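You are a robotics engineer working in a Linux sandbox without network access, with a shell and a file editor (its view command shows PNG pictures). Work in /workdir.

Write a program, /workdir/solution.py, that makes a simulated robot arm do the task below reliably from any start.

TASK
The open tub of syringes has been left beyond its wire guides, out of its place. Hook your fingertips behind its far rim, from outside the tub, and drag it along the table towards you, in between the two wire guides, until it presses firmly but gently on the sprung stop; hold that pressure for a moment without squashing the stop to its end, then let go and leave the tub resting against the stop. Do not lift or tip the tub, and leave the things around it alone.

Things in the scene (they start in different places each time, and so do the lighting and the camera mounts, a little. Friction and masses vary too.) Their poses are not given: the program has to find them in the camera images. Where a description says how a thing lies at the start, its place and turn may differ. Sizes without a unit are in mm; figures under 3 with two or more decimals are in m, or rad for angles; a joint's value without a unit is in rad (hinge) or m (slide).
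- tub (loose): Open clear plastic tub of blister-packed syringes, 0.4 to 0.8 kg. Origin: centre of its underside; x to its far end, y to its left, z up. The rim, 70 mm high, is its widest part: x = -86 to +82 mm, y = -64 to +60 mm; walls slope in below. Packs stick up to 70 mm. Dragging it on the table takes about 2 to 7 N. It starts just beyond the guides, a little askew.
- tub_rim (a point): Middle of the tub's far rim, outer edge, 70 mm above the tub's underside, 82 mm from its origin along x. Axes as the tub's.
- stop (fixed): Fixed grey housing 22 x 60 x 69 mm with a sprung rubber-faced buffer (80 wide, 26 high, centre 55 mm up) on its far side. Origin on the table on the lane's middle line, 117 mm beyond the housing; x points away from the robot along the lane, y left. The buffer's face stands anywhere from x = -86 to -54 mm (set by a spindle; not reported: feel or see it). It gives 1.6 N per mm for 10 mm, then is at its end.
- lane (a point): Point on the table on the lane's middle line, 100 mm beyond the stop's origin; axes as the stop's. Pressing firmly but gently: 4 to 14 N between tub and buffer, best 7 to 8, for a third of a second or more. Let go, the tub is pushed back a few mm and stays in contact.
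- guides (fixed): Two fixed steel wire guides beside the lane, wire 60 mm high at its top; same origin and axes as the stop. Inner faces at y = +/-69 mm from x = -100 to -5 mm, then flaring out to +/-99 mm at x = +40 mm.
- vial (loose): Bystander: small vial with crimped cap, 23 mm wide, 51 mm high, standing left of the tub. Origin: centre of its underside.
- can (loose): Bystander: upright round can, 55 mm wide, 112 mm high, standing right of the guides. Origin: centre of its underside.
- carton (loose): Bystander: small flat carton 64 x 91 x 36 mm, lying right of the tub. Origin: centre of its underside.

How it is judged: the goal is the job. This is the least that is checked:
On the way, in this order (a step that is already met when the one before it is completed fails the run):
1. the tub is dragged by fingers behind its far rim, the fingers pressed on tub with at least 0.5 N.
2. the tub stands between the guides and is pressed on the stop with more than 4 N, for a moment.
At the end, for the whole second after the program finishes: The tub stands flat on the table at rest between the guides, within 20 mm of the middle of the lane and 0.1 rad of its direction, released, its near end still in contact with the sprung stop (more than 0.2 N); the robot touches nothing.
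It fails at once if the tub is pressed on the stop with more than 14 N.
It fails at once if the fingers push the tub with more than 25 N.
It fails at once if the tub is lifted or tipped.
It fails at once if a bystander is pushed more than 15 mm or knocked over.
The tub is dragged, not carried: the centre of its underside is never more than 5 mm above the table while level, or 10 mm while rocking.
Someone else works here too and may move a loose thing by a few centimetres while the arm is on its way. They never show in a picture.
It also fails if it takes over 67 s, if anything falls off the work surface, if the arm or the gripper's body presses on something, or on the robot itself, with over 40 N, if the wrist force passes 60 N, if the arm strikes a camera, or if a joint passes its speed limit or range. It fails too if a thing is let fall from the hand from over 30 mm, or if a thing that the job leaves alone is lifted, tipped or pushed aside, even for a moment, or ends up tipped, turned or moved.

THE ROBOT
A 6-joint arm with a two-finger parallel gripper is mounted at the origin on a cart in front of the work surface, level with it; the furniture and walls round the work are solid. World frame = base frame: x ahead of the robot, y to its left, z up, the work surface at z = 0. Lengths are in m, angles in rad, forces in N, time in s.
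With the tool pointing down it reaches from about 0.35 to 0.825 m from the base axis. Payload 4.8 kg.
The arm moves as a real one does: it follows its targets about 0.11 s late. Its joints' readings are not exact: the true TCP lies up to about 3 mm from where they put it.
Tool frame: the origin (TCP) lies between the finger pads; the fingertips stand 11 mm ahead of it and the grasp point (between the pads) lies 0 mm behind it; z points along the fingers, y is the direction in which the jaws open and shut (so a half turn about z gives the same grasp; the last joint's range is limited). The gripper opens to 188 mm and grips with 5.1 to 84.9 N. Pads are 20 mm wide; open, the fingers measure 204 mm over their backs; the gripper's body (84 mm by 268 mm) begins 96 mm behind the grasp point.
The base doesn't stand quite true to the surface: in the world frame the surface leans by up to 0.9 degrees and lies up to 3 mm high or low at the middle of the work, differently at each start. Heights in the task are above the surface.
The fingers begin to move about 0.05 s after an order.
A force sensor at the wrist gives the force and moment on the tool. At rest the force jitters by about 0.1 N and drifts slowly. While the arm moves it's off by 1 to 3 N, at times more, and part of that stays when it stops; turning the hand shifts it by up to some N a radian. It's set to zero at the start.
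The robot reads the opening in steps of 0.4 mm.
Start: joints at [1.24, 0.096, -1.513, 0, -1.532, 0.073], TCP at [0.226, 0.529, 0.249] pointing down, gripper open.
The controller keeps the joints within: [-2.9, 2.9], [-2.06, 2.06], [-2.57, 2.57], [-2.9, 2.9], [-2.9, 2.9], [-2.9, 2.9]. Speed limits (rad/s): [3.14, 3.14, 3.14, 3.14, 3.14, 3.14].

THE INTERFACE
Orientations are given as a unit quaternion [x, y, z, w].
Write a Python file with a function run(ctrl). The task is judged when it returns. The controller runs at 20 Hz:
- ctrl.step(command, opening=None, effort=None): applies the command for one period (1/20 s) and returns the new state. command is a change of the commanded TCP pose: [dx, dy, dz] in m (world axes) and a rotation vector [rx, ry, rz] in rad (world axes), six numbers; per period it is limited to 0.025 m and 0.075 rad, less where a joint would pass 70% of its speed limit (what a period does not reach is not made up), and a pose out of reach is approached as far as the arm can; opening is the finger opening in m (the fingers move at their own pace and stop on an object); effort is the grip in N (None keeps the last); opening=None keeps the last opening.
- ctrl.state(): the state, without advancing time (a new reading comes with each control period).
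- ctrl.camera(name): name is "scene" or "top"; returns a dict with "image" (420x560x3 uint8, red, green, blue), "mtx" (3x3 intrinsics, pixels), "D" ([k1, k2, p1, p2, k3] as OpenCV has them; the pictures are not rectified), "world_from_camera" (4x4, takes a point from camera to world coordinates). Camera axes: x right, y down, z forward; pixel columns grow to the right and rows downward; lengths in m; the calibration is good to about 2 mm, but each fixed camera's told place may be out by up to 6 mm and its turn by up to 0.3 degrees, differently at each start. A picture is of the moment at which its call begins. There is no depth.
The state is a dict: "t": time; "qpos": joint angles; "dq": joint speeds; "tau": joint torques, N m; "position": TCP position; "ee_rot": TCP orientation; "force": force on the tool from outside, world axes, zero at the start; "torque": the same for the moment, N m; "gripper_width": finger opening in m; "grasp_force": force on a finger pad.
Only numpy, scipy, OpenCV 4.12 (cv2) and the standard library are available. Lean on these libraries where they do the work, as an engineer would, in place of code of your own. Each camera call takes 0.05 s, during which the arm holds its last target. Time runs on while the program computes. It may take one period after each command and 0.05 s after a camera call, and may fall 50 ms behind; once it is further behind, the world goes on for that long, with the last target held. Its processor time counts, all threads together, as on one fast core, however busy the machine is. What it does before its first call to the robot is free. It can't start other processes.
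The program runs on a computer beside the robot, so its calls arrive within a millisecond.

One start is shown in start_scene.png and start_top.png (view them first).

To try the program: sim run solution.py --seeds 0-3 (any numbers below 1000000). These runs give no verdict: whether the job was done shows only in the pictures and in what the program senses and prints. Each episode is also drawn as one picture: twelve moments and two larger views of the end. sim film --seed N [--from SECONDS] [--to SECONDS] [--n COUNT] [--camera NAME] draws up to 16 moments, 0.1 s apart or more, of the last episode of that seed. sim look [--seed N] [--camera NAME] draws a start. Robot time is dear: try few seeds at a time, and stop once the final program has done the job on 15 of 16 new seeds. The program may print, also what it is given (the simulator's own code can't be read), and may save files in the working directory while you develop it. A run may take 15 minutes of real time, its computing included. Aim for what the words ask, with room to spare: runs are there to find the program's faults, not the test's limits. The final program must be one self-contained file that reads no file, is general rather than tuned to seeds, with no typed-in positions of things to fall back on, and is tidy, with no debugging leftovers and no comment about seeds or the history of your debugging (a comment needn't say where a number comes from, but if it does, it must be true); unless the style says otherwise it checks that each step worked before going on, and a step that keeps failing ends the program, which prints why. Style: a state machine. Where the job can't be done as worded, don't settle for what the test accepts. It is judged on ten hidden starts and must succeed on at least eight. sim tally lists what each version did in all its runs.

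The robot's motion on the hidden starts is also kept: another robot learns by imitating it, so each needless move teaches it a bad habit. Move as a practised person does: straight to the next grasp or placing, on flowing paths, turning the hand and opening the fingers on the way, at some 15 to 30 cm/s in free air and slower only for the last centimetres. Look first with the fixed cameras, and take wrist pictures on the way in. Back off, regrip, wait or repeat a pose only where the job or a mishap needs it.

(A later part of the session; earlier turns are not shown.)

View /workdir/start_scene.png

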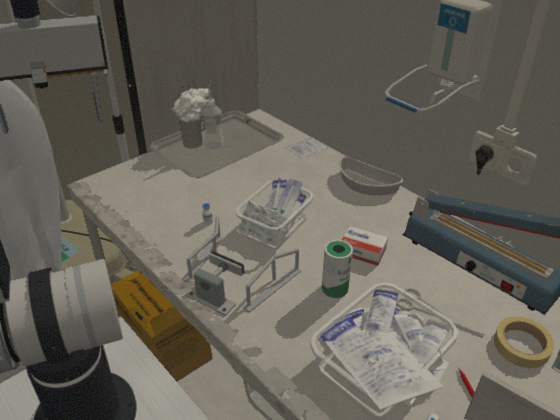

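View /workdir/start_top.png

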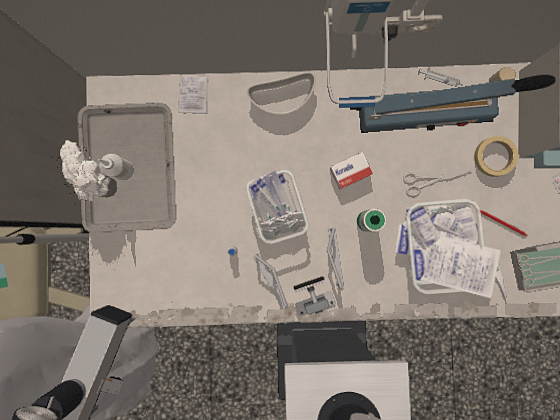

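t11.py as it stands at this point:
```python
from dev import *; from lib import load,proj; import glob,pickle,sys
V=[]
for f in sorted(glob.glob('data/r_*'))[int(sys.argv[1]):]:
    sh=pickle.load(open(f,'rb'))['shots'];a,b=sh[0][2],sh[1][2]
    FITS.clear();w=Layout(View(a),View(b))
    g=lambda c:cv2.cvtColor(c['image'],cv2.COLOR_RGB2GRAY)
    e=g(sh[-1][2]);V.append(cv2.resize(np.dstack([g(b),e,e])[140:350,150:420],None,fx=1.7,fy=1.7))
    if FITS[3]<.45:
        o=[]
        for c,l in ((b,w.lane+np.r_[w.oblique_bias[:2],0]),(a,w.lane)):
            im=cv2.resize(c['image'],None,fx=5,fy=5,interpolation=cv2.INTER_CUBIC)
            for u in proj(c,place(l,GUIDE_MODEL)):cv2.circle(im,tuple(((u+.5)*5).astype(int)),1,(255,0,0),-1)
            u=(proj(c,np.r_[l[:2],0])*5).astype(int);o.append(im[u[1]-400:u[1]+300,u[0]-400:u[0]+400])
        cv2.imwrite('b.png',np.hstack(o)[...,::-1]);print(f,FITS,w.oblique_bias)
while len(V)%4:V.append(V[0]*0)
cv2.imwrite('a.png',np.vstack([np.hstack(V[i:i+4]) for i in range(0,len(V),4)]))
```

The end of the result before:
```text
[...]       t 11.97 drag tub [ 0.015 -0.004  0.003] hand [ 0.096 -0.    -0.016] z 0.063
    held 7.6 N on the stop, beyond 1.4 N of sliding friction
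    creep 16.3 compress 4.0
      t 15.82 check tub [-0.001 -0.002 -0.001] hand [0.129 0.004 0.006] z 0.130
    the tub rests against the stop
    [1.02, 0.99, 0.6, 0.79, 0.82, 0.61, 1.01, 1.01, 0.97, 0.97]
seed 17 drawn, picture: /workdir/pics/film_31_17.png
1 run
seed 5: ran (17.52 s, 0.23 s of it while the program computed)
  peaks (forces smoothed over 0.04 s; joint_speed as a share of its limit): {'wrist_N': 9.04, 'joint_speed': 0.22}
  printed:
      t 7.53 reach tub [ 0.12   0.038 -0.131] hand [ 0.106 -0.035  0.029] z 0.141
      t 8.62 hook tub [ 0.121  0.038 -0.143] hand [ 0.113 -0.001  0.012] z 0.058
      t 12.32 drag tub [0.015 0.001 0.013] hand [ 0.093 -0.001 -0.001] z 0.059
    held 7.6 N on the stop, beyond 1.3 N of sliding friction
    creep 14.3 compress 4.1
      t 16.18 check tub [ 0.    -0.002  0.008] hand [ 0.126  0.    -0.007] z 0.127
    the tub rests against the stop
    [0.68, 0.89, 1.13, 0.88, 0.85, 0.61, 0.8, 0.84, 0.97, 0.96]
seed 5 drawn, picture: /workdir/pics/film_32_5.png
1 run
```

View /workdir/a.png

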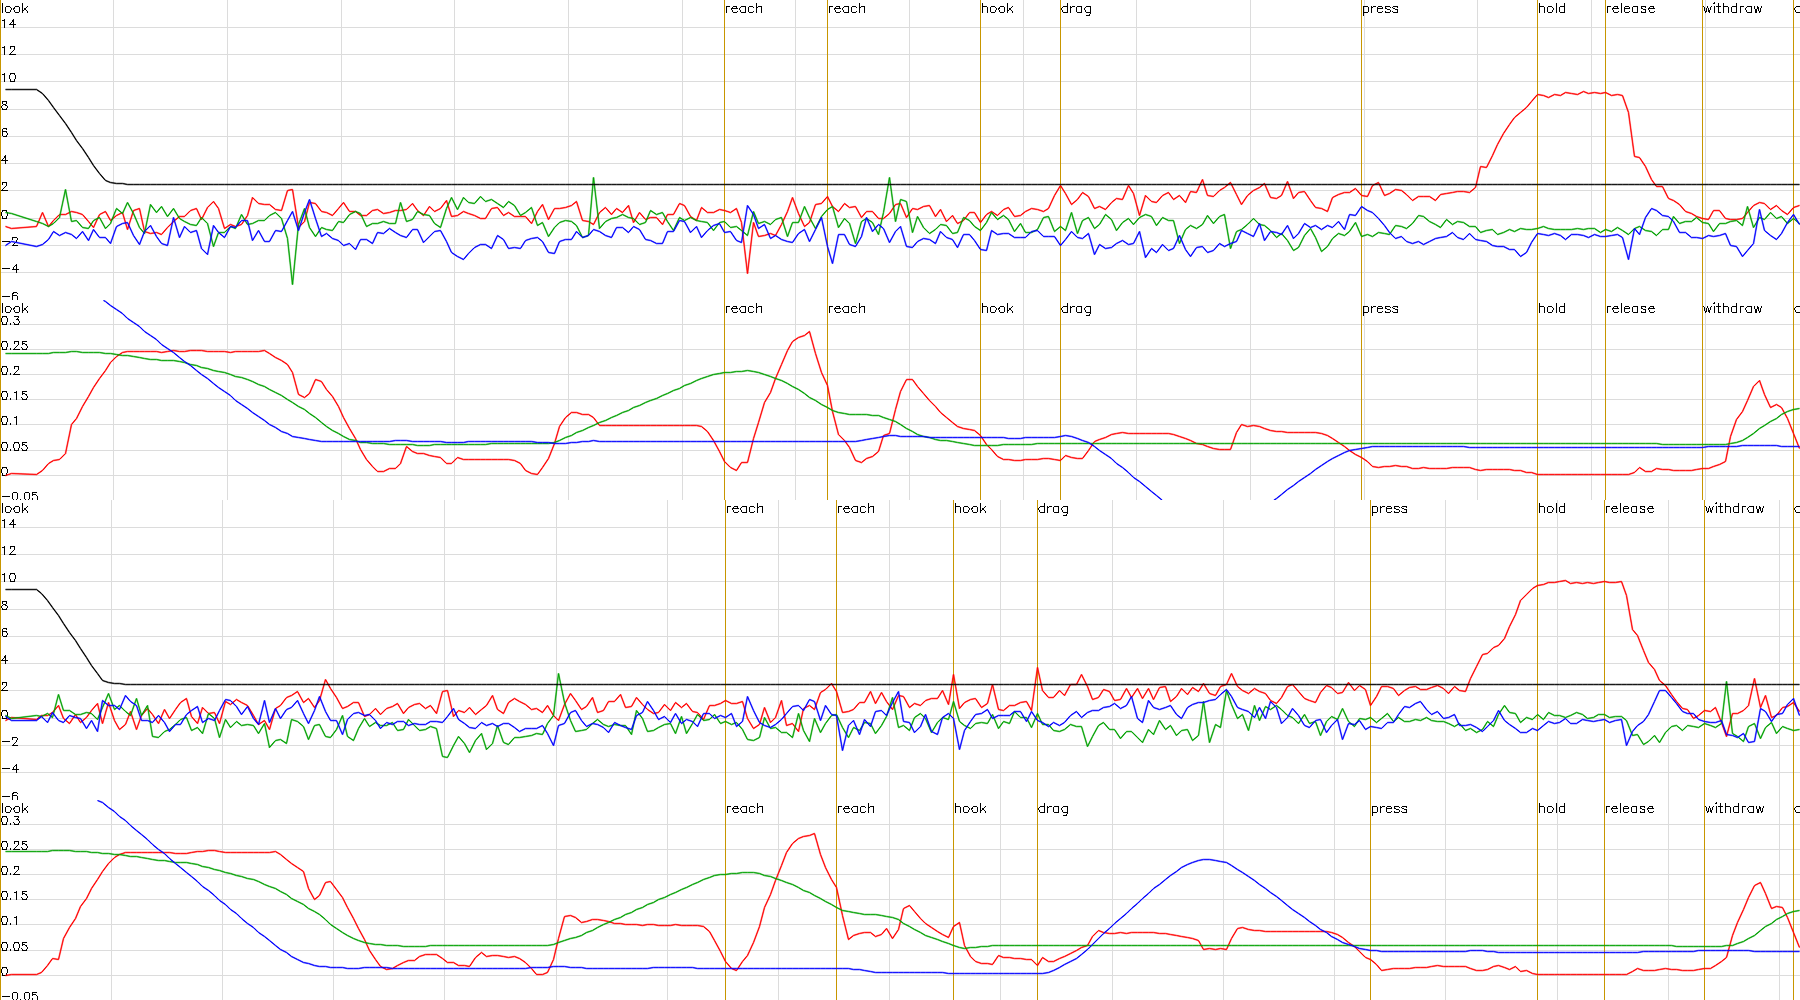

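```bash
cd /workdir; python3 t11.py -4; cat solution.py; awk 'length>110' solution.py
```

View /workdir/a.png

```text
"""Drag the tub of syringes between its wire guides and press it on the sprung stop.

A state machine: LOOK, REACH, HOOK, DRAG, PRESS, HOLD, RELEASE, WITHDRAW, CHECK, with
RECOVER after a mishap. Units are m, rad, N and s. A planar pose is (x, y, yaw) and a hand
pose is (x, y, z, yaw). The tub's frame is at the middle of its rim; the lane's is the stop's.
"""
import cv2
import numpy as np
from scipy.integrate import cumulative_trapezoid
from scipy.interpolate import BSpline
from scipy.optimize import least_squares, minimize
from scipy.spatial.transform import Rotation

cv2.setNumThreads(1)

DT = 0.05
ARM_LAG = 0.11
MAX_ATTEMPTS = 3

# Shapes.
RIM_HALF = np.array([0.084, 0.062])
RIM_Z, RIM_WIDTH, RIM_CORNER = 0.070, 0.006, 0.022
LABELS = np.array([[0.061, 0.039, 0.072], [0.069, 0.021, 0.076], [0.064, -0.033, 0.056]])
WIRE = np.array([[-0.100, 0.072, 0.057], [-0.005, 0.072, 0.057], [0.040, 0.102, 0.057]])
WIRE_RADIUS = 0.003
BUFFER_HALF, BUFFER_TOP, RUBBER_HALF = 0.038, 0.068, 0.003
BUFFER_MID_X = -0.073       # middle of the rubber, with the spindle half way
# The wall dispenser's lever overhangs the bench: half of its loop, from the middle of its grip.
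LEVER = np.array([[0.150, 0.060, 0.345], [0.035, 0.060, 0.327], [0.010, 0.053, 0.324], [0, 0.037, 0.323]])
LEVER_RADIUS = 0.010
FINGER_HALF = 0.010
BODY_MIDDLE, BODY_HALF = 0.158, np.array([0.042, 0.134, 0.062])   # the gripper's body, above the TCP
MOMENT_ARM = 0.222          # from the wrist sensor down to where the fingers meet the rim

# Vision.
WORKSPACE, WORKSPACE_REACH = np.array([0.58, 0.0, 0.0]), (0.22, 0.45, 0.7)
MIN_FIT = 0.35
SCENE_WEIGHT = 0.35         # the oblique camera's say where the two cameras disagree

# Motion.
OPENING = 0.050
HOOK_Z, CLEAR_Z = 0.056, 0.125
LEVER_MARGIN = 0.022
STANDOFF = 0.022            # gap between fingers and rim on the way down
AIR_SPEED, LOW_SPEED, DRAG_SPEED, TOUCH_SPEED, CREEP_SPEED = 0.28, 0.06, 0.09, 0.03, 0.015
AIR_ACCEL, DRAG_ACCEL = 0.6, 0.2
CREEP_GAP = 0.012           # the tub creeps from this far before the buffer
PIVOT, MAX_DRIFT = 0.045, 0.12

# Forces.
TOUCH_FORCE, PRESS_FORCE, MAX_PUSH, BUMP_FORCE = 0.5, 7.6, 13.5, 8.0
HOLD_TIME = 0.6


class Mishap(Exception):
    """A step that did not work."""


# ---------------------------------------------------------------- geometry

def rot(angle):
    c, s = np.cos(angle), np.sin(angle)
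    return np.array([[c, -s], [s, c]])


def compose(frame, pose):
    """A pose given in `frame`, in world coordinates."""
    return np.r_[frame[:2] + rot(frame[2]) @ pose[:2], frame[2] + pose[2]]


def ahead(pose, distance):
    """The pose moved along its own x axis."""
    return compose(pose, np.array([distance, 0, 0]))


def relative(frame, pose):
    """A world pose, in the coordinates of `frame`."""
    return np.r_[(pose[:2] - frame[:2]) @ rot(frame[2]), pose[2] - frame[2]]


def place(pose, points):
    """3-D model points moved to a planar pose."""
    out = np.array(points, float)
    out[..., :2] = out[..., :2] @ rot(pose[2]).T + pose[:2]
    return out


def arc_length(points):
    return np.r_[0, np.cumsum(np.linalg.norm(np.diff(points, axis=0), axis=1))]


def interpolate(s, knots, values):
    return np.stack([np.interp(s, knots, column) for column in values.T], -1)


def dotted(corners, spacing=0.004):
    """Evenly spaced points along a polyline."""
    corners = np.array(corners, float)
    s = arc_length(corners)
    return interpolate(np.arange(spacing / 2, s[-1], spacing), s, corners)


def rim_outline():
    inner = RIM_HALF - RIM_WIDTH / 2 - RIM_CORNER
    corners = [np.r_[inner * signs + RIM_CORNER * rot(a + k * np.pi / 2)[:, 0], RIM_Z]
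               for k, signs in enumerate([(1, 1), (-1, 1), (-1, -1), (1, -1)])
               for a in np.linspace(0, np.pi / 2, 7)]
    return dotted(corners + corners[:1])


RIM_MODEL = rim_outline()
WIRE_POINTS = np.array([dotted(WIRE * [1, side, 1]) for side in (1, -1)])
GUIDE_MODEL = np.vstack(
    list(WIRE_POINTS)
    + [dotted([p * [1, side, 0.15], p * [1, side, 0.9]]) for p in WIRE for side in (1, -1)])
LEVER_MODEL = dotted(np.vstack([LEVER, LEVER[::-1] * [1, -1, 1]]))
GRIP_MODEL = dotted([LEVER[-1] - [0, 0, 0.007], LEVER[-1] * [1, -1, 1] - [0, 0, 0.007]])
BUFFER_MODEL = dotted([[0, -BUFFER_HALF, BUFFER_TOP], [0, BUFFER_HALF, BUFFER_TOP]], 0.002)


# ---------------------------------------------------------------- vision

def ridges(channel, fine=0.7, coarse=2.0):
    """Positive on thin bright features, negative on thin dark ones."""
    return cv2.GaussianBlur(channel, (0, 0), fine) - cv2.GaussianBlur(channel, (0, 0), coarse)


class View:
    """One picture. A model is a list of (evidence image, 3-D points, weight)."""

    def __init__(self, shot):
        self.shot = shot
        self.red, self.green, self.blue = cv2.split(cv2.log(shot["image"].astype(np.float32) + 8))

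    def tub_model(self):
        """The rim is brighter or greener than the table; the packs have blue labels."""
        rim = np.tanh(ridges(self.green) / 0.05) + np.tanh(ridges(self.green - self.red) / 0.012)
        labels = np.tanh(ridges(self.blue - self.green, 1.5, 5.0) / 0.12)
        return [(rim, RIM_MODEL, 0.5), (labels, LABELS, 0.3)]

    def guide_models(self):
        """Depending on the light, the wires are darker or bluer than the table."""
        darker = np.tanh(-ridges(self.green) / 0.08)
        bluer = np.tanh(ridges(self.blue - self.green, 0.9, 2.5) / 0.012)
        return [(darker, GUIDE_MODEL, 1.0)], [(bluer, GUIDE_MODEL, 1.0)]

    def buffer_model(self):
        """The rubber face is a black bar."""
        return [(-ridges(self.green, 0.6, 2.5), BUFFER_MODEL, 1.3)]

    def lever_model(self):
        """A bright wire loop with a blue grip."""
        return [(np.tanh(ridges(self.green) / 0.08), LEVER_MODEL, 0.5),
                (np.tanh(ridges(self.blue - self.red, 2.5, 7.0) / 0.2), GRIP_MODEL, 0.5)]

    def sample(self, image, points):
        """Values of the image at a 2-D array of world points."""
        frame, mtx = self.shot["world_from_camera"], self.shot["mtx"]
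        local = (points - frame[:3, 3]) @ frame[:3, :3]
        x, y = local[..., 0] / local[..., 2], local[..., 1] / local[..., 2]
        k1, k2, p1, p2, k3 = self.shot["D"]
        r2 = x * x + y * y
        radial = 1 + r2 * (k1 + r2 * (k2 + r2 * k3))
        u = mtx[0, 0] * (x * radial + 2 * p1 * x * y + p2 * (r2 + 2 * x * x)) + mtx[0, 2]
        v = mtx[1, 1] * (y * radial + 2 * p2 * x * y + p1 * (r2 + 2 * y * y)) + mtx[1, 2]
        return cv2.remap(image, u.astype(np.float32), v.astype(np.float32), cv2.INTER_LINEAR)

    def search(self, model, guess, reach, cell):
        """Best pose on a grid within `reach` (x, y, yaw) of the guess, matched in plan view."""
        margin = int(max(np.hypot(*points[:, :2].T).max() for _, points, _ in model) / cell) + int(0.04 / cell)
        nx, ny = np.ceil(np.array(reach[:2]) / cell).astype(int)
        grid = np.mgrid[-nx - margin:nx + margin + 1, -ny - margin:ny + margin + 1] * cell
        level = model[0][1][:, 2].mean()
        eye = self.shot["world_from_camera"][:3, 3]
        sight = np.r_[(guess[:2] - eye[:2]) @ rot(guess[2]), level - eye[2]]
        ground = place(guess, np.dstack([*grid, np.full_like(grid[0], level)]))
        plans = [self.sample(image, ground) for image, _, _ in model]
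        best_score, best = -np.inf, guess
        for turn in np.linspace(-reach[2], reach[2], 2 * round(0.07 * reach[2] / cell) + 1):
            total = 0
            for plan, (_, points, weight) in zip(plans, model):
                flat = place(np.array([0, 0, turn]), points)
                flat += np.outer((level - flat[:, 2]) / sight[2], sight)
                cells = np.clip(np.round(flat[:, :2] / cell).astype(int), -margin, margin) + margin
                template = np.zeros((2 * margin + 1,) * 2, np.float32)
                np.add.at(template, tuple(cells.T), weight / len(cells))
                total = total + cv2.matchTemplate(plan, template, cv2.TM_CCORR)
            _, score, _, (j, i) = cv2.minMaxLoc(total)
            if score > best_score:
                best_score = score
                best = compose(guess, np.array([(i - nx) * cell, (j - ny) * cell, turn]))
        return best

    def fit(self, model, guess, reach, cell):
        """How well the model fits near the guess, and its pose."""
        start = self.search(model, guess, reach, cell)
        scale = np.array([0.003, 0.003, 0.03])

        def misfit(change):
            pose = start + change * scale
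            return -sum(weight * self.sample(image, place(pose, points)[None]).mean()
                        for image, points, weight in model)

        best = minimize(misfit, np.zeros(3), method="Nelder-Mead", options={
            "initial_simplex": np.vstack([np.zeros(3), np.eye(3)]), "xatol": 0.05, "fatol": 1e-3})
        return -best.fun, start + best.x * scale

    def find(self, name, guess, reach, *models, cell=0.003):
        """Pose of a thing near the guess, by whichever of its models fits best."""
        score, pose = max((self.fit(model, guess, reach, cell) for model in models), key=lambda f: f[0])
        if score < MIN_FIT:
            raise Mishap(f"cannot make out the {name}")
        return pose


class Layout:
    """Where the tub, the lane, the buffer's face and the lever are, from both fixed cameras.

    The top view places the tub against the buffer. The oblique view shows the wires better and
    still sees the tub when the arm is over it, so it gives the lane's direction and follows the tub.
    """

    def __init__(self, top, scene):
        tub = top.find("tub", WORKSPACE, WORKSPACE_REACH, top.tub_model())
        tub_oblique = scene.find("tub", tub, (0.03, 0.03, 0.1), scene.tub_model())
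        disagreement = np.r_[tub_oblique[:2] - tub[:2], 0]
        buffer = top.find("buffer", ahead(tub, -0.22), (0.07, 0.12, 0.45), top.buffer_model())
        guides = scene.find("guides", ahead(buffer + disagreement, -BUFFER_MID_X), (0.03, 0.012, 0.06),
                            *scene.guide_models(), cell=0.0015)
        buffer[2] = guides[2]
        rubber_x = relative(guides - disagreement, buffer)[0]
        self.face_x = rubber_x + RUBBER_HALF
        self.lane = ahead(buffer, -rubber_x) + SCENE_WEIGHT * disagreement
        self.tub = tub + SCENE_WEIGHT * disagreement
        self.oblique_bias = tub_oblique - self.tub
        lever = scene.find("dispenser's lever", WORKSPACE, (0.3, 0.3, 0.0), scene.lever_model())
        lever = top.find("dispenser's lever", lever, (0.03, 0.03, 0.0), top.lever_model())
        self.lever = place(lever, LEVER_MODEL)

    @property
    def docked(self):
        """Pose of the tub when it just touches the buffer."""
        return ahead(self.lane, self.face_x + RIM_HALF[0])

    def track(self, scene, guess, reach=(0.07, 0.07, 0.4)):
        """The tub's pose in a new oblique picture."""
        found = scene.find("tub", guess + self.oblique_bias, reach, scene.tub_model())
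        return found - self.oblique_bias


# ---------------------------------------------------------------- planning

def curve(controls, count=150):
    """A smooth path from the first to the last control point."""
    degree = min(3, len(controls) - 1)
    knots = np.r_[[0] * degree, np.linspace(0, 1, len(controls) - degree + 1), [1] * degree]
    return BSpline(knots, np.array(controls), degree)(np.linspace(0, 1, count))


def timed(path, limits, first, last, accel):
    """Times for the hand poses of a path, from speed `first` to `last`, slowing for bends."""
    steps = np.diff(path * [1, 1, 1, 0.05], axis=0)
    ds = np.maximum(np.linalg.norm(steps, axis=1), 1e-9)
    bend = np.linalg.norm(np.diff(steps / ds[:, None], axis=0), axis=1) / ds[1:]
    v = np.minimum(limits, np.r_[first, np.sqrt(accel / (bend + 1e-6)), last])
    for i in range(len(ds)):
        v[i + 1] = min(v[i + 1], np.sqrt(v[i] ** 2 + 2 * accel * ds[i]))
    for i in reversed(range(len(ds))):
        v[i] = min(v[i], np.sqrt(v[i + 1] ** 2 + 2 * accel * ds[i]))
    return np.r_[0, np.cumsum(2 * ds / (v[1:] + v[:-1]))]


def box_distance(points, half):
    """Distance of points from a box about the origin; negative inside."""
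    out = np.abs(points) - half
    return np.linalg.norm(np.maximum(out, 0), axis=-1) + np.minimum(out.max(-1), 0)


def seen_from(poses, points):
    """x and y of the points in the frame of each of the planar poses."""
    x, y, yaw = poses.T[:, :, None]
    dx, dy = points[:, 0] - x, points[:, 1] - y
    return np.dstack([dx * np.cos(yaw) + dy * np.sin(yaw), dy * np.cos(yaw) - dx * np.sin(yaw)])


def lever_clearance(path, lever):
    """Least gap between the gripper's body and the lever along a path of hand poses."""
    local = np.dstack([seen_from(path[:, [0, 1, 3]], lever), lever[:, 2] - path[:, 2:3] - BODY_MIDDLE])
    return box_distance(local, BODY_HALF).min() - LEVER_RADIUS


def dodge(path_with_swerve, lever):
    """The path with the least swerve to the left that clears the lever."""
    for swerve in np.arange(0, 0.2, 0.015):
        path = path_with_swerve(swerve)
        if lever_clearance(path[::3], lever) > min(LEVER_MARGIN, 0.8 * lever_clearance(path[:1], lever)):
            return path
    raise Mishap("the hand has no way past the dispenser's lever")


def behind(tub, gap, left, z):
    """Hand pose with the fingers `gap` behind the tub's far rim and `left` of its middle."""
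    x, y, yaw = compose(tub, np.array([RIM_HALF[0] + FINGER_HALF + gap, left, 0]))
    return np.array([x, y, z, yaw])


def plan_reach(start, velocity, tub, lever):
    """An arc from the moving hand, over the tub and down behind its far rim."""
    def arc(swerve):
        over = behind(tub, STANDOFF, 1.3 * swerve, min(start[2], CLEAR_Z + 0.02))
        return curve([start, start + 0.08 * velocity + 0.05 * (over - start), over,
                      behind(tub, STANDOFF, 1.1 * swerve, CLEAR_Z - 0.025),
                      behind(tub, STANDOFF, 0.8 * swerve, HOOK_Z + 0.01),
                      behind(tub, STANDOFF, 0.1 * swerve, HOOK_Z),
                      behind(tub, STANDOFF - 0.008, 0, HOOK_Z)])

    path = dodge(arc, lever)
    to_go = arc_length(path[::-1, :3])[::-1]
    limits = np.interp(to_go, [0, 0.15], [LOW_SPEED, AIR_SPEED])
    return path, timed(path, limits, np.linalg.norm(velocity[:3]), TOUCH_SPEED, AIR_ACCEL)


def plan_retreat(start, back, lever):
    """An arc away from the rim and up until the fingers are above the tub."""
    def arc(swerve):
        x, y, yaw = compose(start[[0, 1, 3]], np.array([back, swerve, 0]))
        return curve([start, [x, y, start[2], yaw], [x, y, CLEAR_Z + 0.005, yaw]])

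    path = dodge(arc, lever)
    return path, timed(path, AIR_SPEED, CREEP_SPEED, 0, AIR_ACCEL)


def guide_clearance(poses):
    """For tub poses in the lane's frame, the gap between the rim and each guide."""
    gaps = [box_distance(seen_from(poses, wire), RIM_HALF - RIM_CORNER).min(-1) for wire in WIRE_POINTS]
    return np.array(gaps) - RIM_CORNER - WIRE_RADIUS


def plan_drag(tub, end_x, count=30):
    """Tub poses in the lane's frame that bring it square onto the middle line at end_x.

    Pushed from behind by two fingers, the tub steers like a cart with an axle PIVOT ahead of its
    middle, and can also drift sideways a little. The plan turns as little as clears the guides.
    """
    axle = ahead(tub, -PIVOT)
    x = np.linspace(axle[0], end_x - PIVOT, count)
    yaw_basis, drift_basis = curve(np.eye(6), count), curve(np.eye(3), count)

    def poses(p):
        yaw = yaw_basis @ np.r_[tub[2], p[:4], 0]
        y = axle[1] + cumulative_trapezoid(np.tan(yaw + drift_basis @ p[4:]), x, initial=0)
        return np.c_[x + PIVOT * np.cos(yaw), y + PIVOT * np.sin(yaw), yaw]

    def costs(p):
        path = poses(p)
        turns = np.diff(path[:, 2])
        return np.r_[turns / 0.06, np.diff(turns, prepend=0, append=0) / 0.03, p[4:] / 0.3,
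                     np.minimum(guide_clearance(path) - 0.004, 0).ravel() / 0.003,
                     path[-1, 1] / 0.002]

    bound = np.r_[[0.8] * 4, [MAX_DRIFT] * 3]
    fit = least_squares(costs, np.zeros(7), bounds=(-bound, bound), ftol=1e-3, max_nfev=12)
    return poses(fit.x)


# ---------------------------------------------------------------- the arm

class Arm:
    """Commands hand poses with the fingers pointing down, and reads the wrist sensor."""

    def __init__(self, ctrl):
        self.ctrl = ctrl
        self.state = ctrl.state()
        self.attitude = Rotation.from_quat(self.state["ee_rot"])
        self.target = self.pose
        self.velocity = np.zeros(4)

    @property
    def pose(self):
        x, y, _ = Rotation.from_quat(self.state["ee_rot"]).apply([1, 0, 0])
        return np.r_[self.state["position"], np.arctan2(y, x)]

    @property
    def push(self):
        """Force of the fingers on the rim, from the wrist moment, which is steadier than the force."""
        return -self.state["torque"][:2] @ rot(self.target[3])[:, 1] / MOMENT_ARM

    @property
    def lift(self):
        """Upward force of the fingers on what they touch."""
        return -self.state["force"][2]

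    def look(self, camera="scene"):
        return View(self.ctrl.camera(camera))

    def go(self, target):
        """One control period towards a hand pose."""
        move = target - self.target
        move /= max(1, np.linalg.norm(move[:3]) / 0.024, abs(move[3]) / 0.07)
        attitude = Rotation.from_euler("xz", [np.pi, self.target[3] + move[3]])
        turn = (attitude * self.attitude.inv()).as_rotvec()
        self.state = self.ctrl.step(np.r_[move[:3], turn], opening=OPENING)
        self.attitude, self.target, self.velocity = attitude, self.target + move, move / DT

    def pull(self, speed, sink=0.0):
        """One control period at `speed` towards the robot, square to the jaws, and `sink` downwards."""
        self.go(self.target - np.r_[rot(self.target[3])[:, 0] * speed, sink, 0] * DT)

    def follow(self, path, times):
        """Moves along a timed path, yielding after each period."""
        for t in np.linspace(0, times[-1], int(np.ceil(times[-1] / DT)) + 1)[1:]:
            self.go(interpolate(t, times, path))
            yield


# ---------------------------------------------------------------- the job

class Job:
    """Each state is a method that returns the next state, or None when the job is done."""

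    def __init__(self, ctrl):
        self.arm = Arm(ctrl)
        self.layout = None
        self.idle_push = 0.0         # readings with the fingers free
        self.idle_lift = 0.0
        self.drag_push = 0.0         # reading with the tub sliding freely
        self.sliding_limit = np.inf  # a higher reading is more than sliding friction
        self.contact_depth = 0.0     # where the hand was when the tub met the buffer

    def depth(self):
        """How far the hand has come down the lane."""
        return -relative(self.layout.lane, self.arm.pose[[0, 1, 3]])[0]

    def settle(self):
        """Downward speed that keeps the fingers from carrying any of the tub's weight."""
        if abs(self.arm.target[2] - HOOK_Z) > 0.004:
            return 0.0
        return np.clip(0.003 * (self.arm.lift - self.idle_lift), -0.006, 0.006)

    def tub_moved(self):
        """Takes a picture; if the tub is not where it was, notes its new place."""
        tub = self.layout.track(self.arm.look(), self.layout.tub)
        change = relative(self.layout.tub, tub)
        moved = np.hypot(*change[:2]) > 0.004 or abs(change[2]) > 0.05
        if moved:
            self.layout.tub = tub
        return moved

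    def retreat(self, back):
        """Lifts the fingers clear of the tub, if they are not so already."""
        if self.arm.target[2] < CLEAR_Z:
            for _ in self.arm.follow(*plan_retreat(self.arm.target, back, self.layout.lever)):
                pass

    def look(self):
        """Finds everything with the fixed cameras."""
        self.layout = Layout(self.arm.look("top"), self.arm.look("scene"))
        return self.reach

    def reach(self):
        """Flies to behind the far rim, checking before it comes down that the tub is still there."""
        arm = self.arm
        high = arm.target[2] > CLEAR_Z
        for _ in arm.follow(*plan_reach(arm.target, arm.velocity, self.layout.tub, self.layout.lever)):
            if high and arm.target[2] < CLEAR_Z:
                high = False
                if self.tub_moved():
                    return self.reach
            if not high and arm.lift < -BUMP_FORCE:
                arm.go(arm.pose + [0, 0, 0.01, 0])
                raise Mishap("the fingers met something on the way down")
        return self.hook

    def hook(self):
        """Closes the gap to the rim until the fingers feel it."""
        arm = self.arm
        if self.tub_moved():
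            hand = relative(ahead(self.layout.tub, RIM_HALF[0]), arm.target[[0, 1, 3]])
            if not FINGER_HALF < hand[0] < 0.04 or abs(hand[1]) > 0.008 or abs(hand[2]) > 0.08:
                raise Mishap("the tub was moved as the fingers came down")
        pushes, lifts = [], []
        for _ in range(int(0.04 / (TOUCH_SPEED * DT))):
            arm.pull(TOUCH_SPEED)
            pushes.append(arm.push)
            lifts.append(arm.lift)
            if len(pushes) > 4:
                self.idle_push, self.idle_lift = np.median(pushes[:-2]), np.median(lifts[:-2])
                if min(pushes[-2:]) > self.idle_push + TOUCH_FORCE:
                    return self.drag
        raise Mishap("the fingers did not find the rim")

    def drag(self):
        """Steers the tub between the guides, to just short of the buffer."""
        arm, layout = self.arm, self.layout
        # The touch took a period or two to feel, and the arm's target runs ahead of the arm.
        tub = ahead(layout.tub, -TOUCH_SPEED * (1.5 * DT + ARM_LAG))
        grip = relative(tub, arm.target[[0, 1, 3]])
        end_x = layout.face_x + RIM_HALF[0] + CREEP_GAP
        start = relative(layout.lane, tub)
        if start[0] > end_x + 0.01:
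            hands = [compose(compose(layout.lane, pose), grip) for pose in plan_drag(start, end_x)]
            path = np.insert(hands, 2, arm.target[2], axis=1)
            pushes = []
            for _ in arm.follow(path, timed(path, DRAG_SPEED, TOUCH_SPEED, CREEP_SPEED, DRAG_ACCEL)):
                pushes.append(arm.push)
                if arm.push - self.idle_push > MAX_PUSH:
                    raise Mishap("the tub is caught on something")
            self.sliding_limit = np.median(pushes) + 1.5
        layout.tub = layout.track(arm.look(), ahead(layout.docked, CREEP_GAP))
        off = relative(layout.docked, layout.tub)
        if abs(off[0]) > 0.035 or abs(off[1]) > 0.015 or abs(off[2]) > 0.2:
            raise Mishap("the tub did not follow the fingers in between the guides")
        return self.press

    def press(self):
        """Creeps on to the buffer until the push exceeds the sliding friction by PRESS_FORCE."""
        arm = self.arm
        sliding, load = [], 0.0
        for _ in range(int(6 / DT)):
            arm.pull(np.clip(0.005 * (PRESS_FORCE - load), 0.003, CREEP_SPEED), self.settle())
            if load < 2 * TOUCH_FORCE:
                sliding.append(arm.push)
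                self.drag_push = min(np.median(sliding[-12:]), self.sliding_limit)
                self.contact_depth = self.depth()
            load = arm.push - self.drag_push
            if load > PRESS_FORCE - 0.3 or arm.push - self.idle_push > MAX_PUSH:
                return self.hold
            if self.depth() - self.contact_depth > 0.007:
                break
        raise Mishap("the buffer did not push back as it should")

    def hold(self):
        """Keeps the hand still, and checks that the pressure lasts."""
        arm = self.arm
        loads = []
        for _ in range(round(HOLD_TIME / DT)):
            arm.pull(0)
            loads.append(arm.push - self.drag_push)
        print(f"held {np.median(loads):.1f} N on the stop, "
              f"beyond {self.drag_push - self.idle_push:.1f} N of sliding friction")
        if np.median(loads) < 4.0:
            raise Mishap("the pressure on the stop did not last")
        return self.release

    def release(self):
        """Eases off slowly, so that the spring does not throw the tub clear of the buffer."""
        arm = self.arm
        for _ in range(int(4 / DT)):
            arm.pull(-np.interp(arm.push - self.idle_push, [2, 6], [0.008, 0.02]))
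            if self.depth() < self.contact_depth - 0.001 and arm.push - self.idle_push < 1.0:
                return self.withdraw
        raise Mishap("the fingers did not come free of the tub")

    def withdraw(self):
        """Takes the hand away."""
        self.retreat(0.03)
        return self.check

    def check(self):
        """Sees that the tub has stayed at the stop."""
        layout = self.layout
        layout.tub = layout.track(self.arm.look(), layout.docked)
        off = relative(layout.docked, layout.tub)
        if off[0] > 0.008 or abs(off[1]) > 0.018 or abs(off[2]) > 0.1:
            raise Mishap("the tub is not resting square against the stop")
        print("the tub rests against the stop")

    def recover(self):
        """Gets clear of the tub and finds it again."""
        if self.layout is None:
            return self.look
        self.retreat(0.015)
        self.arm.pull(0)
        self.layout.tub = self.layout.track(self.arm.look(), self.layout.tub, (0.15, 0.1, 0.6))
        return self.reach

    def give_up(self):
        """Ends the program with the hand clear of the tub."""
        print(f"giving up after {MAX_ATTEMPTS} attempts")
        self.retreat(0.015)


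def run(ctrl):
    job = Job(ctrl)
    state, mishaps = job.look, 0
    while state:
        try:
            state = state()
        except Mishap as mishap:
            mishaps += 1
            print(f"{state.__name__}: {mishap}")
            if state == job.give_up:
                return
            state = job.recover if mishaps < MAX_ATTEMPTS else job.give_up
        margin = int(max(np.hypot(*points[:, :2].T).max() for _, points, _ in model) / cell) + int(0.04 / cell)
```

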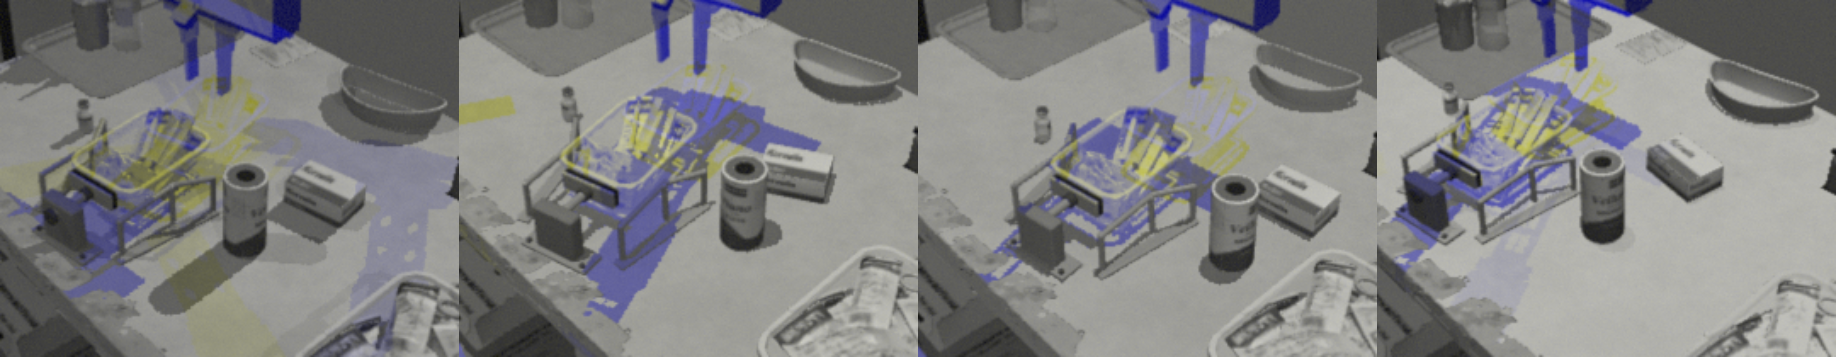

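```bash
cd /workdir; cat > edit.py <<'E'
s=open('solution.py').read()
def rep(a,b,n=1):
    global s
    assert s.count(a)==n,(a,s.count(a))
    s=s.replace(a,b)
rep("        margin = int(max(np.hypot(*points[:, :2].T).max() for _, points, _ in model) / cell) + int(0.04 / cell)\n",
"        radius = max(np.hypot(*points[:, :2].T).max() for _, points, _ in model)\n        margin = int((radius + 0.04) / cell)\n")
rep('''        lever = top.find("dispenser's lever", lever, (0.03, 0.03, 0.0), top.lever_model())
        self.lever = place(lever, LEVER_MODEL)
''','''        score, from_above = top.fit(top.lever_model(), lever, (0.03, 0.03, 0.0), 0.003)
        self.lever = place(from_above if score > MIN_FIT else lever, LEVER_MODEL)
''')
rep("LABELS = np","# The packs' blue labels, in the tub's frame.\nLABELS = np")
rep("WIRE = np","# Centre line of the left guide, in the lane's frame.\nWIRE = np")
rep("PIVOT, MAX_DRIFT = 0.045, 0.12","PIVOT, MAX_DRIFT = 0.045, 0.12   # how the pushed tub steers: see plan_drag")
rep('print("the tub rests against the stop")','''print(f"the tub rests against the stop, {1000 * off[1]:+.0f} mm and {off[2]:+.2f} rad "
              "off the lane's middle line")''')
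rep("None when the job is done","None when the program ends")
open('solution.py','w').write(s)
E
python3 edit.py; sim run solution.py --seeds 100-107
```

```text
seed 100: ran (10.98 s, 0.13 s of it while the program computed)
  peaks (forces smoothed over 0.04 s; joint_speed as a share of its limit): {'wrist_N': 9.0, 'joint_speed': 0.15}
  printed:
    held 7.5 N on the stop, beyond 1.5 N of sliding friction
    the tub rests against the stop, +0 mm and +0.02 rad off the lane's middle line
seed 101: ran (10.79 s, 0.14 s of it while the program computed)
  peaks (forces smoothed over 0.04 s; joint_speed as a share of its limit): {'wrist_N': 9.24, 'joint_speed': 0.15}
  printed:
    held 7.6 N on the stop, beyond 1.6 N of sliding friction
    the tub rests against the stop, -2 mm and +0.00 rad off the lane's middle line
seed 102: ran (11.29 s, 0.14 s of it while the program computed)
  peaks (forces smoothed over 0.04 s; joint_speed as a share of its limit): {'wrist_N': 9.01, 'joint_speed': 0.15}
  printed:
    held 7.6 N on the stop, beyond 1.2 N of sliding friction
    the tub rests against the stop, +0 mm and -0.01 rad off the lane's middle line
seed 103: ran (10.84 s, 0.14 s of it while the program computed)
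  peaks (forces smoothed over 0.04 s; joint_speed as a share of its limit): {'wrist_N': 8.66, 'joint_speed': 0.15}
  printed:
    held 7.7 N on the stop, beyond 1.0 N of sliding friction
    the tub rests against the stop, -1 mm and +0.02 rad off the lane's middle line
seed 104: ran (10.43 s, 0.13 s of it while the program computed)
  peaks (forces smoothed over 0.04 s; joint_speed as a share of its limit): {'wrist_N': 9.44, 'joint_speed': 0.15}
  printed:
    held 7.6 N on the stop, beyond 1.6 N of sliding friction
    the tub rests against the stop, +2 mm and -0.01 rad off the lane's middle line
seed 105: ran (11.07 s, 0.12 s of it while the program computed)
  peaks (forces smoothed over 0.04 s; joint_speed as a share of its limit): {'wrist_N': 8.68, 'joint_speed': 0.15}
  printed:
    held 7.5 N on the stop, beyond 1.0 N of sliding friction
    the tub rests against the stop, +3 mm and +0.00 rad off the lane's middle line
seed 106: ran (11.08 s, 0.13 s of it while the program computed)
  peaks (forces smoothed over 0.04 s; joint_speed as a share of its limit): {'wrist_N': 8.71, 'joint_speed': 0.15}
  printed:
    held 7.7 N on the stop, beyond 0.9 N of sliding friction
    the tub rests against the stop, -1 mm and -0.00 rad off the lane's middle line
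seed 107: ran (10.74 s, 0.14 s of it while the program computed)
  peaks (forces smoothed over 0.04 s; joint_speed as a share of its limit): {'wrist_N': 9.5, 'joint_speed': 0.15}
  printed:
    held 7.6 N on the stop, beyond 1.8 N of sliding friction
    the tub rests against the stop, +1 mm and +0.01 rad off the lane's middle line
seed 100 drawn, picture: /workdir/pics/film_40_100.png
seed 101 drawn, picture: /workdir/pics/film_40_101.png
seed 102 drawn, picture: /workdir/pics/film_40_102.png
seed 103 drawn, picture: /workdir/pics/film_40_103.png
seed 104 drawn, picture: /workdir/pics/film_40_104.png
seed 105 drawn, picture: /workdir/pics/film_40_105.png
seed 106 drawn, picture: /workdir/pics/film_40_106.png
seed 107 drawn, picture: /workdir/pics/film_40_107.png
8 run
```

```bash
cd /workdir; sim run solution.py --seeds 108-115 | grep -v drawn; cat > t13.py <<'E'
import cv2,glob,numpy as np
V=[]
for s in range(100,116):
    im=cv2.imread(glob.glob(f'pics/film_*_{s}.png')[0])
    z=lambda a:cv2.resize(a,(300,240),interpolation=cv2.INTER_CUBIC)
    V.append(np.hstack([z(im[80:170,80:200]),z(im[675+160:675+340,600+160:600+400])]))
V+=[V[0]*0]*2
cv2.imwrite('a.png',np.vstack([np.hstack(V[i:i+3]) for i in range(0,18,3)]))
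E
python3 t13.py; sim tally
```

View /workdir/a.png

```text
seed 108: ran (10.88 s, 0.13 s of it while the program computed)
  peaks (forces smoothed over 0.04 s; joint_speed as a share of its limit): {'wrist_N': 9.56, 'joint_speed': 0.15}
  printed:
    held 7.6 N on the stop, beyond 1.6 N of sliding friction
    the tub rests against the stop, +0 mm and +0.00 rad off the lane's middle line
seed 109: ran (10.79 s, 0.14 s of it while the program computed)
  peaks (forces smoothed over 0.04 s; joint_speed as a share of its limit): {'wrist_N': 9.41, 'joint_speed': 0.15}
  printed:
    held 7.5 N on the stop, beyond 1.8 N of sliding friction
    the tub rests against the stop, +0 mm and +0.01 rad off the lane's middle line
seed 110: ran (10.54 s, 0.14 s of it while the program computed)
  peaks (forces smoothed over 0.04 s; joint_speed as a share of its limit): {'wrist_N': 9.14, 'joint_speed': 0.15}
  printed:
    held 7.5 N on the stop, beyond 1.3 N of sliding friction
    the tub rests against the stop, -1 mm and +0.01 rad off the lane's middle line
seed 111: ran (10.99 s, 0.14 s of it while the program computed)
  peaks (forces smoothed over 0.04 s; joint_speed as a share of its limit): {'wrist_N': 9.23, 'joint_speed': 0.15}
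  printed:
    held 7.6 N on the stop, beyond 1.3 N of sliding friction
    the tub rests against the stop, +0 mm and -0.00 rad off the lane's middle line
seed 112: ran (10.99 s, 0.14 s of it while the program computed)
  peaks (forces smoothed over 0.04 s; joint_speed as a share of its limit): {'wrist_N': 8.83, 'joint_speed': 0.15}
  printed:
    held 7.7 N on the stop, beyond 1.1 N of sliding friction
    the tub rests against the stop, -0 mm and +0.01 rad off the lane's middle line
seed 113: ran (10.94 s, 0.14 s of it while the program computed)
  peaks (forces smoothed over 0.04 s; joint_speed as a share of its limit): {'wrist_N': 8.78, 'joint_speed': 0.15}
  printed:
    held 7.7 N on the stop, beyond 1.0 N of sliding friction
    the tub rests against the stop, -1 mm and -0.00 rad off the lane's middle line
seed 114: ran (10.83 s, 0.13 s of it while the program computed)
  peaks (forces smoothed over 0.04 s; joint_speed as a share of its limit): {'wrist_N': 8.77, 'joint_speed': 0.15}
  printed:
    held 7.7 N on the stop, beyond 1.2 N of sliding friction
    the tub rests against the stop, -0 mm and +0.02 rad off the lane's middle line
seed 115: ran (10.43 s, 0.13 s of it while the program computed)
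  peaks (forces smoothed over 0.04 s; joint_speed as a share of its limit): {'wrist_N': 8.29, 'joint_speed': 0.15}
  printed:
    held 7.5 N on the stop, beyond 0.7 N of sliding friction
    the tub rests against the stop, +1 mm and -0.01 rad off the lane's middle line
8 run
version 1, grab.py: 2 runs, on seeds 0-1; peak wrist force 2 N, highest fall 0 mm, largest shift of a thing to be left alone 0 mm
version 2, grab.py: 10 runs, on seeds 2-11; peak wrist force 2 N, highest fall 0 mm, largest shift of a thing to be left alone 0 mm
version 3, dev.py: 2 runs, on seeds 1,5; peak wrist force 8 N, highest fall 0 mm, largest shift of a thing to be left alone 0 mm
version 4, dev.py: 4 runs, on seeds 12-15; peak wrist force 10 N, highest fall 0 mm, largest shift of a thing to be left alone 0 mm
version 5, dev.py: 4 runs, on seeds 16-19; peak wrist force 36 N, highest fall 0 mm, largest shift of a thing to be left alone 0 mm
version 6, dev.py: 5 runs, on seeds 17,20-23; peak wrist force 9 N, highest fall 0 mm, largest shift of a thing to be left alone 0 mm
version 7, spoof.py: 1 runs, on seeds 24; peak wrist force 9 N, highest fall 0 mm, largest shift of a thing to be left alone 0 mm
version 8, spoof.py: 1 runs, on seeds 25; peak wrist force 9 N, highest fall 0 mm, largest shift of a thing to be left alone 0 mm
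version 9, spoof.py: 1 runs, on seeds 26; peak wrist force 24 N, highest fall 0 mm, largest shift of a thing to be left alone 0 mm
version 10, spoof.py: 2 runs, on seeds 5,17; peak wrist force 9 N, highest fall 0 mm, largest shift of a thing to be left alone 0 mm
version 11, solution.py as it stands: 16 runs, on seeds 100-115; peak wrist force 10 N, highest fall 0 mm, largest shift of a thing to be left alone 0 mm
```

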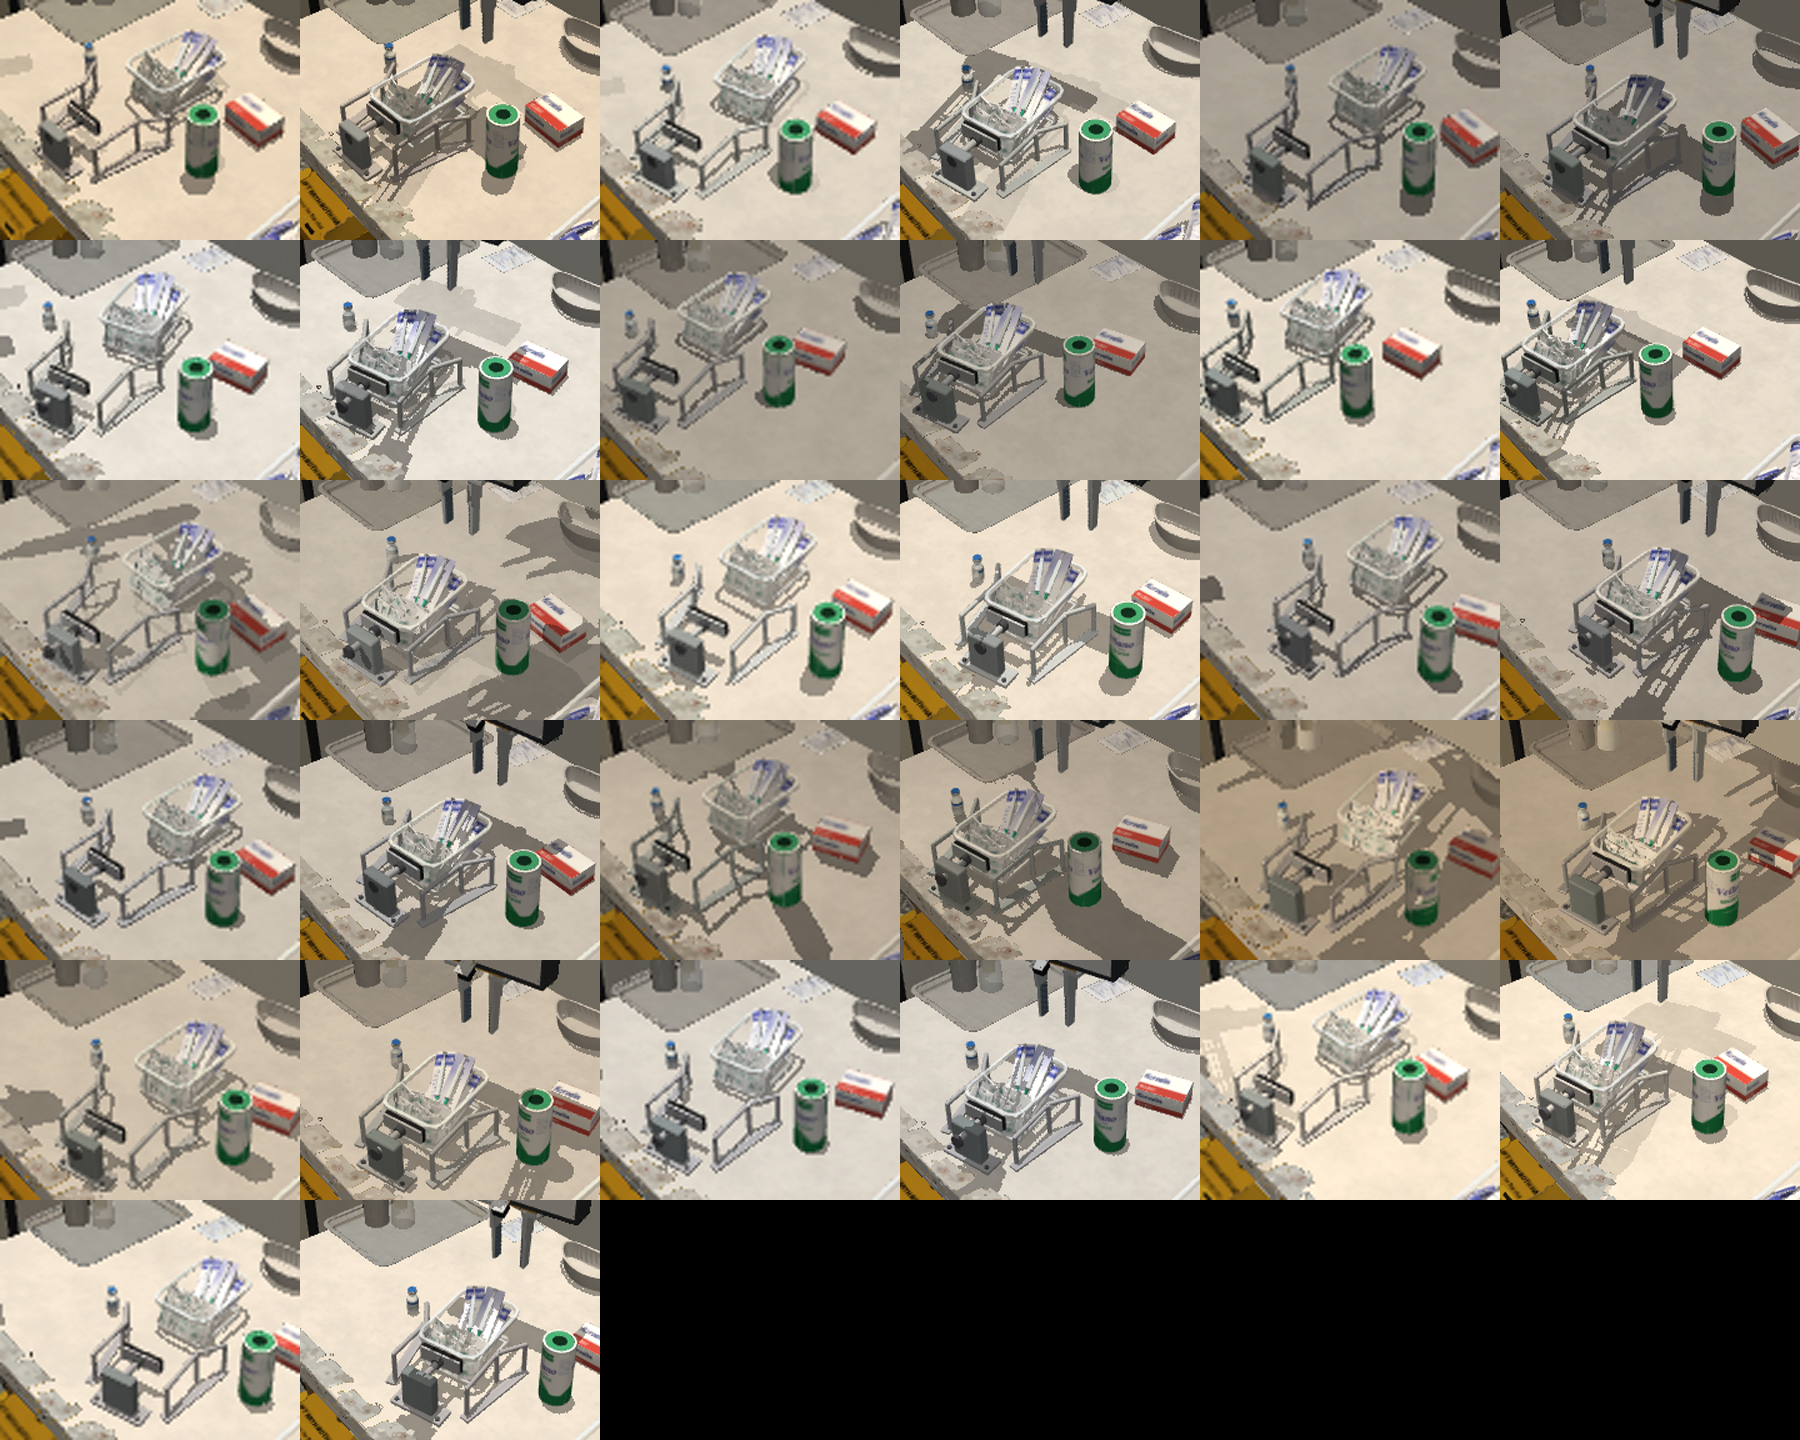

